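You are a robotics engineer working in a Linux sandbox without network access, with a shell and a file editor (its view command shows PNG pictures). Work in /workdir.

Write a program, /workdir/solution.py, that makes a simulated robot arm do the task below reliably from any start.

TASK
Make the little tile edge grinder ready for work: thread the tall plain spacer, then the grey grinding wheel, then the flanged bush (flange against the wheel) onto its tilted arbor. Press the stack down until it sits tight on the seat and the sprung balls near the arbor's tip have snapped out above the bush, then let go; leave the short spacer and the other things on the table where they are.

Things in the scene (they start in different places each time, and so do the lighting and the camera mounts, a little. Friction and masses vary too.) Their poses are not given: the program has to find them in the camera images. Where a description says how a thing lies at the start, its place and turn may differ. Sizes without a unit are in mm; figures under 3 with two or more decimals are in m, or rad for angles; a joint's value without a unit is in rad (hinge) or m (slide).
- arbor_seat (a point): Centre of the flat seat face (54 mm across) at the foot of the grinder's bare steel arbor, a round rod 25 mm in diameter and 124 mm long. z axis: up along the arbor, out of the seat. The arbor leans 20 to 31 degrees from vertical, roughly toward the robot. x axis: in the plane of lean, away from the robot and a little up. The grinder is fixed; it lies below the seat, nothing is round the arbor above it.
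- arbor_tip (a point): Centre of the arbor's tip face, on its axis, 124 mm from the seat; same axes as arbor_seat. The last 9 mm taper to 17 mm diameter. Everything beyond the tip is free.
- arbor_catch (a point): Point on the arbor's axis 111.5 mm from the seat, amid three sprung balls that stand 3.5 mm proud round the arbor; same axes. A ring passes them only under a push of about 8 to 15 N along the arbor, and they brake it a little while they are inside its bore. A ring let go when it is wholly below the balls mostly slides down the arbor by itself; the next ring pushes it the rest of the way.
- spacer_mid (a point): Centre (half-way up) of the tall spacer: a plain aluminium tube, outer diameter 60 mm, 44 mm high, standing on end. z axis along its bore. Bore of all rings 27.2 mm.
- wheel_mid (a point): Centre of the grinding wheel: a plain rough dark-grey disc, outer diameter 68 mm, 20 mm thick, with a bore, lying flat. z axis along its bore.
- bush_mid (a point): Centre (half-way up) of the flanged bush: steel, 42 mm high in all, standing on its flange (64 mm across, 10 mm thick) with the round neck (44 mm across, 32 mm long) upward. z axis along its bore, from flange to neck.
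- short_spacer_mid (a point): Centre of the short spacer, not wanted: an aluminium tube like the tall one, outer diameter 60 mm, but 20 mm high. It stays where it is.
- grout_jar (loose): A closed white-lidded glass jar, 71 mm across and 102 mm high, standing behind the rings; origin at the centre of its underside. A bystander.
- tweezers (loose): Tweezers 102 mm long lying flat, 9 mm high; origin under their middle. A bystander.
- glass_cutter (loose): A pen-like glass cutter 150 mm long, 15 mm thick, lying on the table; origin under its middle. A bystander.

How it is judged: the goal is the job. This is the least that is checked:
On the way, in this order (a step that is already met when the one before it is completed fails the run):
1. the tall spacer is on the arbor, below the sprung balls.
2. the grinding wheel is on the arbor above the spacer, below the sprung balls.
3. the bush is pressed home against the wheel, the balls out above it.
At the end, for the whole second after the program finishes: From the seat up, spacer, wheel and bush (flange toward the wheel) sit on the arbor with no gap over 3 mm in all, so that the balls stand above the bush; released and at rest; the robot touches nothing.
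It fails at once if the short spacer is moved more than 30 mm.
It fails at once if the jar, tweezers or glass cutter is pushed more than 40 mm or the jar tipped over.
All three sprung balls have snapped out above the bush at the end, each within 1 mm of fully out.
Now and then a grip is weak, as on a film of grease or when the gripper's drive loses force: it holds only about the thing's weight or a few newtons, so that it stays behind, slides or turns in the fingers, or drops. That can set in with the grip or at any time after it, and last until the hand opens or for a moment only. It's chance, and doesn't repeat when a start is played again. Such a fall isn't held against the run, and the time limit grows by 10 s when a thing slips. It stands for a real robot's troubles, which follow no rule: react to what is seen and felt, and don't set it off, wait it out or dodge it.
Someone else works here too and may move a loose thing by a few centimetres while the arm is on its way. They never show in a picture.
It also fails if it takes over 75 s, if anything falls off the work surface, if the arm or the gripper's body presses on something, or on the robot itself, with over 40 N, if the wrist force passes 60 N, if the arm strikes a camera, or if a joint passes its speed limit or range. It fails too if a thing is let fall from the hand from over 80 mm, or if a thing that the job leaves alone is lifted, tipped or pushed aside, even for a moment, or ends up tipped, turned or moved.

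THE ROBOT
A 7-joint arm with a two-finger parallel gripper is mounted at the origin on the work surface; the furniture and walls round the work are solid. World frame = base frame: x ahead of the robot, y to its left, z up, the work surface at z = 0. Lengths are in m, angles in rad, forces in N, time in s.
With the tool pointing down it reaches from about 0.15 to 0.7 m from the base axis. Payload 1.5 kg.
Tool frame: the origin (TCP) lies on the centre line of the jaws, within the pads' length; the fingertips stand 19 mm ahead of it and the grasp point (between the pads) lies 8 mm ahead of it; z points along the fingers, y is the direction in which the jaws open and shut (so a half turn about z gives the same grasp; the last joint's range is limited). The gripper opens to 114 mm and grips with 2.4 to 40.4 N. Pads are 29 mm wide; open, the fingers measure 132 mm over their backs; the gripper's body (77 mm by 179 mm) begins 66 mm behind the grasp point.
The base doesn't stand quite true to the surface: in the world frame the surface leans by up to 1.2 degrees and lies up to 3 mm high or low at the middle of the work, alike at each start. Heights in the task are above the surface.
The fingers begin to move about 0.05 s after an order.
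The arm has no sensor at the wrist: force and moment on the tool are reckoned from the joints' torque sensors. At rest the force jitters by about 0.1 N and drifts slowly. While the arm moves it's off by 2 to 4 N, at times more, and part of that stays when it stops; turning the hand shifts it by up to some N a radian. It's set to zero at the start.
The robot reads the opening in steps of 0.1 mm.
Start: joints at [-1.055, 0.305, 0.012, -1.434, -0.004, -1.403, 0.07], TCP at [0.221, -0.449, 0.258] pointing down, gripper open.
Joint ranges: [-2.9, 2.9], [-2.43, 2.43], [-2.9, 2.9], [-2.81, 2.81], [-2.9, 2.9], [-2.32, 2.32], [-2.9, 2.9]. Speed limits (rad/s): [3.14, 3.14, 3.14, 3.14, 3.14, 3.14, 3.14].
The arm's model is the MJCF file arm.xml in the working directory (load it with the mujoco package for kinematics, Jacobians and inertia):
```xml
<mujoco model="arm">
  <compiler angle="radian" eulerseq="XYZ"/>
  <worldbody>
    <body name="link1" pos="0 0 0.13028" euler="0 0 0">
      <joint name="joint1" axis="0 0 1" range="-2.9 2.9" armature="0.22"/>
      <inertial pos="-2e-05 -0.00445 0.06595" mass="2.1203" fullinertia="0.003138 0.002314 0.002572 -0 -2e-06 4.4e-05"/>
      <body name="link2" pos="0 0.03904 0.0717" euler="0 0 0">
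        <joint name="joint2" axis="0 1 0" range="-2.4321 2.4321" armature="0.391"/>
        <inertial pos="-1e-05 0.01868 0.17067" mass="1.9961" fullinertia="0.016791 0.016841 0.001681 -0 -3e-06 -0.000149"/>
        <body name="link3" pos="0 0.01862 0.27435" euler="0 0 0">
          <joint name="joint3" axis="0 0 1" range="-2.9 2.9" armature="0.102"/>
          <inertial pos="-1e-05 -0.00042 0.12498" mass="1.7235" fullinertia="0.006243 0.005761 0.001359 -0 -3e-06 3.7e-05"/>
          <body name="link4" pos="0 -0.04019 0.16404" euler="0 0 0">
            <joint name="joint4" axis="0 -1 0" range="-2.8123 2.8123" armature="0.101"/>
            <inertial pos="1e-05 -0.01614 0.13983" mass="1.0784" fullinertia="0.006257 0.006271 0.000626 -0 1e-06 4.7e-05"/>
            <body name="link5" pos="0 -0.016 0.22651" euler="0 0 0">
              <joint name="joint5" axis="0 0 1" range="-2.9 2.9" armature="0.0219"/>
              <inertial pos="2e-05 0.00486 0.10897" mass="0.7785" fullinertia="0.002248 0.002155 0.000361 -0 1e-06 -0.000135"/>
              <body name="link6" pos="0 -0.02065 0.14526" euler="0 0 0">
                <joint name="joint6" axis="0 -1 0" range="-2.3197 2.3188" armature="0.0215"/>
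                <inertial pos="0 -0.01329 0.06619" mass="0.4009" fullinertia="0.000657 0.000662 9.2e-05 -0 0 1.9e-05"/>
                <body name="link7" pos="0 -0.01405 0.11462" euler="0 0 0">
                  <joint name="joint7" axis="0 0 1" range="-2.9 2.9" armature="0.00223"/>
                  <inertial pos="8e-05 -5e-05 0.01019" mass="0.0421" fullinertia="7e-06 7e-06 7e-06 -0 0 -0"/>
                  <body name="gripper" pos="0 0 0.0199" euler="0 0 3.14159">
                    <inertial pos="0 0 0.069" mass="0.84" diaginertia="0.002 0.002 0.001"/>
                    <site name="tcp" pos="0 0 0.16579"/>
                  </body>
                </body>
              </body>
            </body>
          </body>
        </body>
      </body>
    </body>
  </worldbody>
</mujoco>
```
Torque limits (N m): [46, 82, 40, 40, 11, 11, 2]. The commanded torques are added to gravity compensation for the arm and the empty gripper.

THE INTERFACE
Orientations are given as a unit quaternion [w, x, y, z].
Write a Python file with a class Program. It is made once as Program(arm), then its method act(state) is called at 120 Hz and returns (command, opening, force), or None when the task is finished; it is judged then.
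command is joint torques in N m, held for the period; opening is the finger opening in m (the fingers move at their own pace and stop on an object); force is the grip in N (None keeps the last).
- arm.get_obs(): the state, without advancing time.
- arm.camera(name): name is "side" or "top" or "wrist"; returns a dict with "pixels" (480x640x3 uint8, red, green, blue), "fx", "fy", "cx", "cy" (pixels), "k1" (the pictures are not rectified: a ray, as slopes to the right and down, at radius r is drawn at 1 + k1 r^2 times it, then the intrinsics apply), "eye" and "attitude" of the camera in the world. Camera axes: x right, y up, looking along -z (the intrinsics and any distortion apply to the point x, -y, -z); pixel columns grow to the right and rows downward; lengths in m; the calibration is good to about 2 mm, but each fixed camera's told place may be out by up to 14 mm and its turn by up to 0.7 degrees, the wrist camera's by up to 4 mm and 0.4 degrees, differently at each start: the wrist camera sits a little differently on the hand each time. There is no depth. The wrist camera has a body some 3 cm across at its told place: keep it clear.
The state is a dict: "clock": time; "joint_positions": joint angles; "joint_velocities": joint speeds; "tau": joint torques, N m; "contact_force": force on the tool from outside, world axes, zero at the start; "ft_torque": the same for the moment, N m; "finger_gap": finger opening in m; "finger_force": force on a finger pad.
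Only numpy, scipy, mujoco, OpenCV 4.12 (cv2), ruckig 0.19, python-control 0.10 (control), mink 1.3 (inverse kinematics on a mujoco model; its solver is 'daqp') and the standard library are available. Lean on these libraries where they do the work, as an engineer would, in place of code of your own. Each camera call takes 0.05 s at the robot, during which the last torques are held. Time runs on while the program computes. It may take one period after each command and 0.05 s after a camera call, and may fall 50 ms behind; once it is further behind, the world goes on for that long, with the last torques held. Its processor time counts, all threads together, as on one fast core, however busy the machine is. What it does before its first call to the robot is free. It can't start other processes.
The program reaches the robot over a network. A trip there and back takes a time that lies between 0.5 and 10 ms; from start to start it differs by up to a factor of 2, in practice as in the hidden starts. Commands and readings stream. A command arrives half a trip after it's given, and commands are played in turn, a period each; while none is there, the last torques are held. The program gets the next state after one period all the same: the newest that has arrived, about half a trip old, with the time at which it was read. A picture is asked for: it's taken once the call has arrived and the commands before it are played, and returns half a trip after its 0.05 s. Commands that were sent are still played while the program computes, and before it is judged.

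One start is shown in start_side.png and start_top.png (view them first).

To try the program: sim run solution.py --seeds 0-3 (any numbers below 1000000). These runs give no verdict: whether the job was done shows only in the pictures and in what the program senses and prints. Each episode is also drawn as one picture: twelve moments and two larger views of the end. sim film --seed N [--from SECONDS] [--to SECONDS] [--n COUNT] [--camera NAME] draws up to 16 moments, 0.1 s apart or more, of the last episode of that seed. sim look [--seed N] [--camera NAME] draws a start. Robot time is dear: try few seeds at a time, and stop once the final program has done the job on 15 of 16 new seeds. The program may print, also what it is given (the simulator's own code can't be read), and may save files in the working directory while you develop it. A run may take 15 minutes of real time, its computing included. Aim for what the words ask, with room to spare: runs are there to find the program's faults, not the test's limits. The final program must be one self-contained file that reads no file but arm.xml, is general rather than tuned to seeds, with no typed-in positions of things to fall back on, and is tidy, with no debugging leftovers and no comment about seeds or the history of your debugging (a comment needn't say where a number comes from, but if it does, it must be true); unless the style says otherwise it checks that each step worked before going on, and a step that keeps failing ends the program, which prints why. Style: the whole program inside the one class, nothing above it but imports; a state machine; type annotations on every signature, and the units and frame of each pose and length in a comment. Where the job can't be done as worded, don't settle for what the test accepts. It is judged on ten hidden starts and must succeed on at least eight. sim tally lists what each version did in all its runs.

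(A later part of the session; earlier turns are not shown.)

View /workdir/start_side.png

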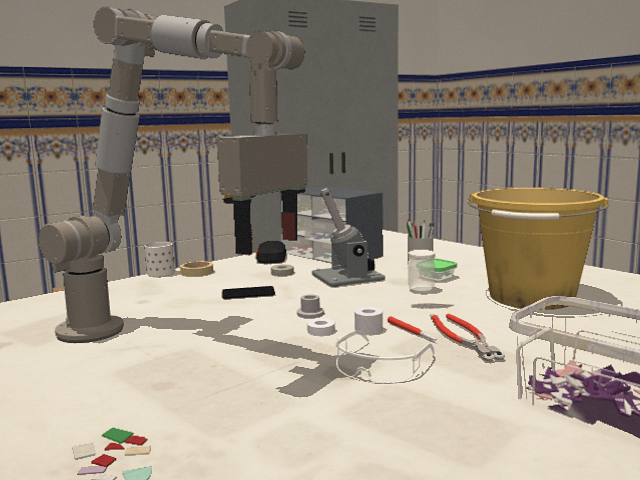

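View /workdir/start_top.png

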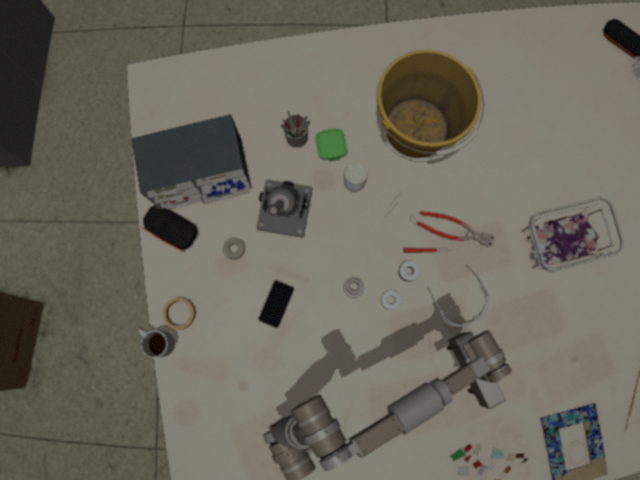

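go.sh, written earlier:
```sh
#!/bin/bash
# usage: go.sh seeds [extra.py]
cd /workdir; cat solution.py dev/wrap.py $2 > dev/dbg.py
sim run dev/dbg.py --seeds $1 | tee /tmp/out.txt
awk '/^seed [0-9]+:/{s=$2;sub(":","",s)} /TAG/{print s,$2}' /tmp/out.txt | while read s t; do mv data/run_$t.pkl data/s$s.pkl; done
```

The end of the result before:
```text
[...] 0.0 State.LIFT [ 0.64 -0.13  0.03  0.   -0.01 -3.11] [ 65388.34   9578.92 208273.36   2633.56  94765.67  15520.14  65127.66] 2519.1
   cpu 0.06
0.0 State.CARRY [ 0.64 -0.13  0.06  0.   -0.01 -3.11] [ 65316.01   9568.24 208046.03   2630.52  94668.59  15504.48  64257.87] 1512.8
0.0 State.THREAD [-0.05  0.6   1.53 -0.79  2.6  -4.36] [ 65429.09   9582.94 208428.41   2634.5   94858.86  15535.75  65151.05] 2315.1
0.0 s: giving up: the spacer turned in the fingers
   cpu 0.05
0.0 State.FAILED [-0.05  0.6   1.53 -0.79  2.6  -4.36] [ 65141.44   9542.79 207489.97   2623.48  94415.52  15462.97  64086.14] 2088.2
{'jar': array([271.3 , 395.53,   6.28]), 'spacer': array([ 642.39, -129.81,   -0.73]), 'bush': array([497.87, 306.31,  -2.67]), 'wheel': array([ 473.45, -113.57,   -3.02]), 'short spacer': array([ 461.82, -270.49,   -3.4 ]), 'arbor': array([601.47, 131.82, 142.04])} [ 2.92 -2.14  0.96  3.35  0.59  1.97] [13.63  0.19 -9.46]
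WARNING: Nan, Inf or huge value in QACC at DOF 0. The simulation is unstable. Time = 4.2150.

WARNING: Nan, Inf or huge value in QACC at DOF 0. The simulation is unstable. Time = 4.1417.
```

```bash
cd /workdir; rm -f MUJOCO_LOG.TXT; sed -i 's/m.dof_armature\[:\]=0;m.opt/m.dof_armature[:]*=.1;m.opt/' dev/plant.py; python - <<'E'
s=open('solution.py').read()
def rep(a,b):
    global s
    assert s.count(a)==1,a
    s=s.replace(a,b)
rep('''        "jar": ((0.0, 0.102, 0.035, True, False),),\n''','')
rep('''self.RINGS + ("jar",), np.array([0.5, 0.0]), 0.38, 0.58)
        yield
''','''self.RINGS, *self.WORK_AREA)
        yield
        self.jars = self._find_jars(views)
''')
rep('''kinds, np.array([0.45, 0.0]), 0.35, 0.6)''','kinds, *self.WORK_AREA)')
rep('''        kinds = [kind for kind in self.things if kind != "jar"]
        fitted = self._fit(views, [self.things[kind] for kind in kinds],
                           reaches=(9, 5, 3, 1.5, 1.5), calibrate=True)
        self.things.update(zip(kinds, fitted))
''','''        fitted = self._fit(views, list(self.things.values()), reaches=(9, 5, 3, 1.5, 1.5),
                           calibrate=True)
        self.things = {body.kind: body for body in fitted}
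''')
rep('''        if "jar" in self.things:
            discs.append((self.things["jar"].foot, 0.037))
''','''        discs += [(lid, self.JAR_RADIUS) for lid in self.jars]
''')
rep('''    MATCH = 0.5''','''    JAR_RADIUS = 0.0355  # m
    JAR_HEIGHT = 0.102  # m
    WORK_AREA = (np.array([0.47, 0.0]), 0.33, 0.6)  # searched: centre and half sizes, m, world
    MATCH = 0.5''')
rep('''        self.survey_views: list''','''        self.jars: list[NDArray] = []  # centres of jar-like lids, m, world
        self.survey_views: list''')
rep('''    def _refind(''','''    def _find_jars(self, views: Sequence[View]) -> list[NDArray]:
        """Centres (m, world) of the jar's lid and of any rim like it: all are to be avoided."""
        centre, half_x, half_y = self.WORK_AREA
        plane = self._plane(np.append(centre, self.JAR_HEIGHT), self.UP, half_x + 0.08, half_y, 0.003)
        score = self._circles(views, plane, [self.JAR_RADIUS - self.CHAMFER])
        return self._peaks(score * (score > 0.35), plane, 3, 0.06)

    def _refind(''')
rep('''[radius - self.CHAMFER] + [self.BORE_RADIUS] * (kind in self.RINGS)''','[radius - self.CHAMFER, self.BORE_RADIUS]')
open('solution.py','w').write(s)
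E
sed -i "s/print('survey',/print('jars',np.array(s.jars).reshape(-1,3)[:,:2].round(2).tolist(),'survey',/" dev/wrap.py; echo 'print(p.jars)' >> dev/dry.py
export OMP_NUM_THREADS=1 OPENBLAS_NUM_THREADS=1; python dev/dry.py 0.003 1 | grep -v cpu;  python dev/dry.py 0.010 .85 | grep -v cpu| tail -8
```

```text
0.0 State.SURVEY [ 0.22 -0.45  0.26  0.    0.   -1.11] 0 0.0
3.6 State.CALIBRATE [ 0.35  0.17  0.34  0.14 -0.3   0.45] [1.32 0.89 0.04 0.72 0.3  0.36 0.45] 6.8
6.6 State.APPROACH [ 0.52  0.11  0.32  0.12 -0.41 -0.91] [4.32 0.89 4.19 0.7  0.99 1.16 2.59] 36.5
8.3 State.GRASP [ 0.64 -0.13  0.13  0.   -0.   -1.  ] [0.83 0.89 0.01 1.34 0.22 0.86 0.67] 5.9
10.1 State.LIFT [ 0.64 -0.13  0.03  0.   -0.01 -1.  ] [0.01 0.1  0.01 0.34 0.02 0.5  0.02] 2.5
10.7 State.CARRY [ 0.64 -0.13  0.06  0.   -0.01 -1.  ] [0.   0.15 0.   0.13 0.   0.28 0.  ] 4.2
12.6 State.THREAD [ 0.53  0.11  0.31  0.11 -0.41 -1.31] [0.65 0.69 0.01 1.09 0.16 0.68 1.07] 7.2
15.4 State.INSPECT [ 0.57  0.12  0.21  0.11 -0.41 -1.31] [0.01 0.13 0.01 0.11 0.01 0.24 0.  ] 2.7
16.6 State.APPROACH [ 0.53  0.11  0.29  0.11 -0.41 -1.31] [0.01 0.39 0.   0.19 0.01 0.56 0.01] 3.8
18.3 State.GRASP [ 0.47 -0.11  0.12  0.   -0.   -1.24] [0.97 0.38 0.02 0.92 0.24 1.19 1.1 ] 6.6
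20.0 State.LIFT [ 0.47 -0.11  0.02  0.   -0.01 -1.24] [0.01 0.25 0.02 0.28 0.01 0.59 0.05] 3.1
20.6 State.CARRY [ 0.47 -0.11  0.05  0.   -0.01 -1.24] [0.   0.22 0.   0.12 0.01 0.34 0.  ] 3.0
22.5 State.THREAD [ 0.53  0.11  0.3   0.11 -0.41 -1.31] [0.71 0.45 0.06 0.77 0.24 0.91 0.88] 9.1
25.1 State.INSPECT [ 0.57  0.12  0.21  0.11 -0.41 -1.31] [0.01 0.14 0.02 0.11 0.01 0.24 0.  ] 2.3
26.2 State.APPROACH [ 0.53  0.11  0.29  0.11 -0.41 -1.31] [0.01 0.39 0.01 0.19 0.   0.56 0.01] 3.7
27.9 State.GRASP [ 0.5   0.31  0.13  0.   -0.   -0.45] [0.78 0.91 0.02 1.38 0.22 1.45 1.27] 7.8
29.7 State.LIFT [ 0.5   0.31  0.03  0.   -0.01 -0.45] [0.03 0.16 0.01 0.31 0.04 0.55 0.06] 2.3
30.3 State.CARRY [ 0.5   0.31  0.06  0.   -0.01 -0.45] [0.01 0.18 0.01 0.13 0.   0.3  0.  ] 3.6
32.1 State.THREAD [ 0.53  0.11  0.31  0.11 -0.41 -1.31] [0.64 0.74 0.02 1.16 0.22 1.1  0.98] 5.7
34.6 State.INSPECT [ 0.56  0.12  0.22  0.11 -0.41 -1.31] [0.02 0.13 0.02 0.11 0.   0.23 0.05] 3.3
35.6 s: the stack is home
35.6 State.DONE [ 0.53  0.11  0.29  0.11 -0.41 -1.31] [0.   0.37 0.   0.19 0.02 0.53 0.  ] 3.8
{'bush': array([498.28, 306.36,  -2.68]), 'short spacer': array([ 461.84, -270.5 ,   -3.44]), 'arbor': array([601.48, 131.83, 142.03])} [ 2.91 -2.13  0.98  3.43  0.61  1.97] [13.71  0.12 -9.55]
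[array([0.27, 0.4 , 0.1 ]), array([0.36, 0.33, 0.1 ])]
29.7 State.LIFT [ 0.5   0.31  0.03  0.   -0.01 -0.45] [0.03 0.16 0.01 0.31 0.05 0.51 0.05] 2.5
30.3 State.CARRY [ 0.5   0.31  0.06  0.   -0.01 -0.45] [0.01 0.18 0.   0.13 0.   0.32 0.  ] 2.4
32.1 State.THREAD [ 0.53  0.11  0.31  0.11 -0.41 -1.31] [0.64 0.74 0.05 1.16 0.22 1.18 0.98] 5.5
34.5 State.INSPECT [ 0.56  0.12  0.22  0.11 -0.41 -1.31] [0.04 0.14 0.03 0.14 0.01 0.27 0.08] 4.6
35.6 s: the stack is home
35.6 State.DONE [ 0.53  0.11  0.29  0.11 -0.41 -1.31] [0.01 0.37 0.01 0.19 0.   0.55 0.02] 3.0
{'bush': array([498.28, 306.36,  -2.68]), 'short spacer': array([ 461.84, -270.5 ,   -3.44]), 'arbor': array([601.48, 131.83, 142.03])} [ 2.91 -2.13  0.98  3.43  0.61  1.97] [13.71  0.12 -9.55]
[array([0.27, 0.4 , 0.1 ]), array([0.36, 0.33, 0.1 ])]
```

```bash
cd /workdir; cat > dev/t2.py <<'E'
import sys;sys.path.insert(0,'dev')
from rep import *;import plant,re
src=open('dev/plant.py').read().replace('1200','4800').replace('range(10)','range(40)').replace('s.u)*.5','s.u)*.16').replace('*=.1;','*=.02;');ns={};exec(src,ns)
from multiprocessing import Pool
def run(a):
    dm,dl,delay=a
    class D(Program):
        MOTOR_DAMPING=np.array([dm[0],34,dm[1],9,1.2,1.2,.08]);LINK_DAMPING=np.array([dl[0],18,dl[1],5,.3,.3,0])
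        def _survey(s):
            for x in ([.35,-.17,.34,-.14,-.3,-.45],[.35,.17,.34,.14,-.3,.45],[.52,.11,.32,.12,-.41,1.4],[.45,-.2,.32,-.1,-.3,0],[.45,.2,.32,.1,-.3,0]): yield from s._move(np.array(x));yield from s._wait(.3)
            return s.State.DONE
    p=D(None);pl=ns['Plant'](delay,.85);vm=0
    while (r:=p.act(pl.obs())) and np.max(vm)<20: pl.step(r[0]);vm=np.maximum(vm,abs(pl.w-p.reference_speed))
    return vm
A=[(dm,dl,d) for dm,dl in (((20,8),(10,3)),((20,8),(0,0)),((18,6),(0,0)),((18,6),(4,1)),((14,5),(0,0))) for d in (.002,.005,.010)]
for a,r in zip(A,Pool(4).map(run,A)):print(a,r)
E
export OMP_NUM_THREADS=1 OPENBLAS_NUM_THREADS=1; python dev/t2.py
```

```text
((20, 8), (10, 3), 0.002) [3.96 0.32 3.77 0.35 1.06 0.93 0.43]
((20, 8), (10, 3), 0.005) [4.29 0.45 4.24 0.47 1.25 1.22 0.46]
((20, 8), (10, 3), 0.01) [4.54 0.53 4.94 0.61 1.29 2.1  0.61]
((20, 8), (0, 0), 0.002) [3.89 0.31 3.69 0.34 1.09 1.   0.46]
((20, 8), (0, 0), 0.005) [4.13 0.41 4.   0.45 1.26 1.24 0.47]
((20, 8), (0, 0), 0.01) [4.84 0.57 4.66 0.61 1.43 1.9  0.65]
((18, 6), (0, 0), 0.002) [3.87 0.3  3.74 0.34 1.03 1.03 0.37]
((18, 6), (0, 0), 0.005) [4.39 0.4  4.04 0.43 1.17 1.27 0.48]
((18, 6), (0, 0), 0.01) [4.87 0.57 4.87 0.73 1.54 2.01 0.67]
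((18, 6), (4, 1), 0.002) [3.92 0.31 3.78 0.34 1.01 1.03 0.39]
((18, 6), (4, 1), 0.005) [4.23 0.42 3.98 0.45 1.16 1.27 0.49]
((18, 6), (4, 1), 0.01) [4.79 0.55 5.11 0.61 1.19 1.84 0.63]
((14, 5), (0, 0), 0.002) [4.11 0.29 3.71 0.33 1.08 1.03 0.38]
((14, 5), (0, 0), 0.005) [4.65 0.38 4.19 0.42 1.27 1.27 0.52]
((14, 5), (0, 0), 0.01) [4.91 0.55 4.77 0.6  1.64 2.06 0.72]
```

```bash
cd /workdir; cat > dev/ed.py <<'E'
s=open('/workdir/solution.py').read()
def rep(a,b):
    global s
    assert s.count(a)==1,(s.count(a),a)
    s=s.replace(a,b)
def between(a,b,new):
    global s
    i=s.index(a);j=s.index(b,i);s=s[:i]+new+s[j:]
def save(): open('/workdir/solution.py','w').write(s)
E
PYTHONPATH=dev:$PYTHONPATH python - <<'E'
from ed import *
rep('''        self.limits = [mink.ConfigurationLimit(self.model),
                       mink.VelocityLimit(self.model, {f"joint{i + 1}": 2.5 for i in range(7)})]
''','''        speeds = {f"joint{i + 1}": 2.5 for i in range(7)} | {"joint3": 0.1}  # rad/s
        self.limits = [mink.ConfigurationLimit(self.model), mink.VelocityLimit(self.model, speeds)]
''')
rep('''                pace = max(pace - 3.0 * self.PERIOD / speed, 0.0)
''','''                pace = max(pace - 3.0 * self.PERIOD / speed, 0.0)
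            else:
                pace = np.clip(pace + 0.1 * (self.JOINT_SPEED - abs(self.reference_speed).max()), 0.1, 1)
''')
rep('''    TORQUE_LIMIT =''','''    JOINT_SPEED = 2.0  # rad/s: a move slows down to keep every joint to this
    TORQUE_LIMIT =''')
save()
E
export OMP_NUM_THREADS=1 OPENBLAS_NUM_THREADS=1; python dev/t2.py
```

```text
((20, 8), (10, 3), 0.002) [0.05 0.02 0.04 0.02 0.11 0.07 0.11]
((20, 8), (10, 3), 0.005) [0.05 0.02 0.05 0.02 0.11 0.07 0.13]
((20, 8), (10, 3), 0.01) [0.11 0.05 0.06 0.04 0.13 0.1  0.23]
((20, 8), (0, 0), 0.002) [0.06 0.02 0.03 0.02 0.11 0.07 0.12]
((20, 8), (0, 0), 0.005) [0.07 0.02 0.04 0.02 0.12 0.06 0.13]
((20, 8), (0, 0), 0.01) [0.08 0.03 0.06 0.04 0.16 0.09 0.23]
((18, 6), (0, 0), 0.002) [0.06 0.02 0.03 0.02 0.11 0.07 0.11]
((18, 6), (0, 0), 0.005) [0.07 0.02 0.04 0.02 0.12 0.06 0.13]
((18, 6), (0, 0), 0.01) [0.08 0.03 0.07 0.03 0.16 0.1  0.23]
((18, 6), (4, 1), 0.002) [0.06 0.02 0.04 0.02 0.11 0.07 0.12]
((18, 6), (4, 1), 0.005) [0.07 0.02 0.04 0.02 0.12 0.06 0.13]
((18, 6), (4, 1), 0.01) [0.09 0.03 0.05 0.03 0.15 0.1  0.23]
((14, 5), (0, 0), 0.002) [0.07 0.02 0.04 0.02 0.11 0.07 0.11]
((14, 5), (0, 0), 0.005) [0.07 0.02 0.06 0.02 0.13 0.06 0.13]
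((14, 5), (0, 0), 0.01) [0.07 0.03 0.08 0.03 0.14 0.1  0.23]
```

```bash
cd /workdir; dev/go.sh 1
```

```text
seed 1: ran (44.38 s, 1.35 s of it while the program computed)
  peaks (forces smoothed over 0.04 s; joint_speed as a share of its limit): {'wrist_N': 25.18, 'joint_speed': 0.72}
  printed:
    TAG 8391570911
    jars [[0.27, 0.4], [0.37, 0.3]] survey {'spacer': 0.86, 'wheel': 0.84, 'bush': 0.81, 'short spacer': 0.71, 'arbor': 0.78}
    mount [ 3.  -3.5  4.4  2.5  0.3  1.6] table [ 11.5   1.4 -12.9] seat [602.9 132.3 137.9] lean 24.5 az 2.6
     refind spacer True [-2.   0.6 -0.2] 0.81;9.5 s: no room for the hand at the spacer; going to APPROACH
     refind spacer True [0.1 0.  0. ] 0.82; refind spacer True [-0.   0.1  0. ] 0.85;
     held [ 0.9  0.  30.7] d [ 0.8 -0.9 -2.6] [-0.1  0. ] 0.83;
     held [ 1.   0.2 30.5] d [ 0.2  0.2 -0.2] [-0.1 -0. ] 0.76; pushed: held foot 43.5 tips 55.0; threaded -0.9 [-0.9 -0.1 -0.4] 0.62
     refind wheel True [-1.8  0.7  0.1] 0.89;22.3 s: no room for the hand at the wheel; going to APPROACH
     refind wheel True [ 0.4 -0.2  0. ] 0.76; refind wheel True [-0.1  0.2 -0. ] 0.78;
     held [ 1.2  0.2 28.1] d [ 0.9 -0.   2.8] [-1.  0.] 0.82;
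     held [ 1.2  0.1 28.7] d [ 0.  -0.1  0.6] [-0.8  0. ] 0.85; pushed: held foot 45.3 tips 55.0; threaded 42.6 [-0.6 -0.8 -0.4] 0.62
     refind bush True [-1.1 -1.  -0. ] 0.78; refind bush True [-0.1  0.  -0. ] 0.80;
     held [-1.  -0.2 34.4] d [-0.2 -0.2 -0.1] [0.5 0. ] 0.90;
     held [-0.9  0.  34.2] d [ 0.1  0.2 -0.2] [0.3 0. ] 0.88; pushed: held foot 63.5 tips 78.7; threaded 61.5 [-1.1  0.4 -0.4] 0.79
    43.1 s: the stack is home
    SURVE@0.0 CALIB@4.0 APPRO@7.4 GRASP@11.7 LIFT@13.8 CARRY@14.4 THREA@16.3 INSPE@19.2 APPRO@20.5 GRASP@24.5 LIFT@26.4 CARRY@27.0 THREA@28.9 INSPE@31.8 APPRO@33.1 GRASP@34.8 LIFT@36.7 CARRY@37.3 THREA@39.1 INSPE@41.8 DONE@43.1
seed 1 drawn, picture: /workdir/pics/film_4_1.png
1 run
```

View /workdir/pics/film_4_1.png

```bash
cd /workdir; cat > dev/show.py <<'E'
import sys;sys.path.insert(0,'dev')
from rep import *
import matplotlib; matplotlib.use('Agg'); import matplotlib.pyplot as plt
P,L=load(sys.argv[1]);p=Program(None);T=[]
idx=eval(sys.argv[2]) if len(sys.argv)>2 else range(1,len(P))
for i in idx:
    c=P[i];v=view(p,c);B=list(p.things.values())
    if c['state'] in('LIFT','THREAD'):
        r=p._find_held(v);B=[p.Body(r.kind,v.tcp+v.tool@r.foot,v.tool@r.axis)] if r else []
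    if c['state']=='INSPECT': r=p._find_threaded(v);B=[p.things['arbor']]+([r] if r else [])
    im=draw(p,v,B)[:420].copy();cv2.putText(im,f"{i} {c['state']} {c['t']:.1f}",(5,412),0,.6,(0,255,255),2);T.append(im)
tile(T,3)
t=L[:,0];f,a=plt.subplots(5,figsize=(20,12),sharex=True)
a[0].plot(t,(L[:,2:5]-L[:,5:8])*1e3);a[1].plot(t,L[:,11:14]);a[2].plot(t,np.linalg.norm(L[:,14:17],axis=1),t,L[:,1]);a[3].plot(t,L[:,17]*1e3,t,L[:,18]);a[4].plot(t,L[:,4])
if len(sys.argv)>3:a[0].set_xlim(*eval(sys.argv[3]))
[x.grid() for x in a];plt.tight_layout();plt.savefig('/tmp/m2.png',dpi=80)
E
python dev/show.py 1 [1,2,3,4,5,7,10,11,16,17,21,22]
```

View /tmp/m.png

View /tmp/m2.png

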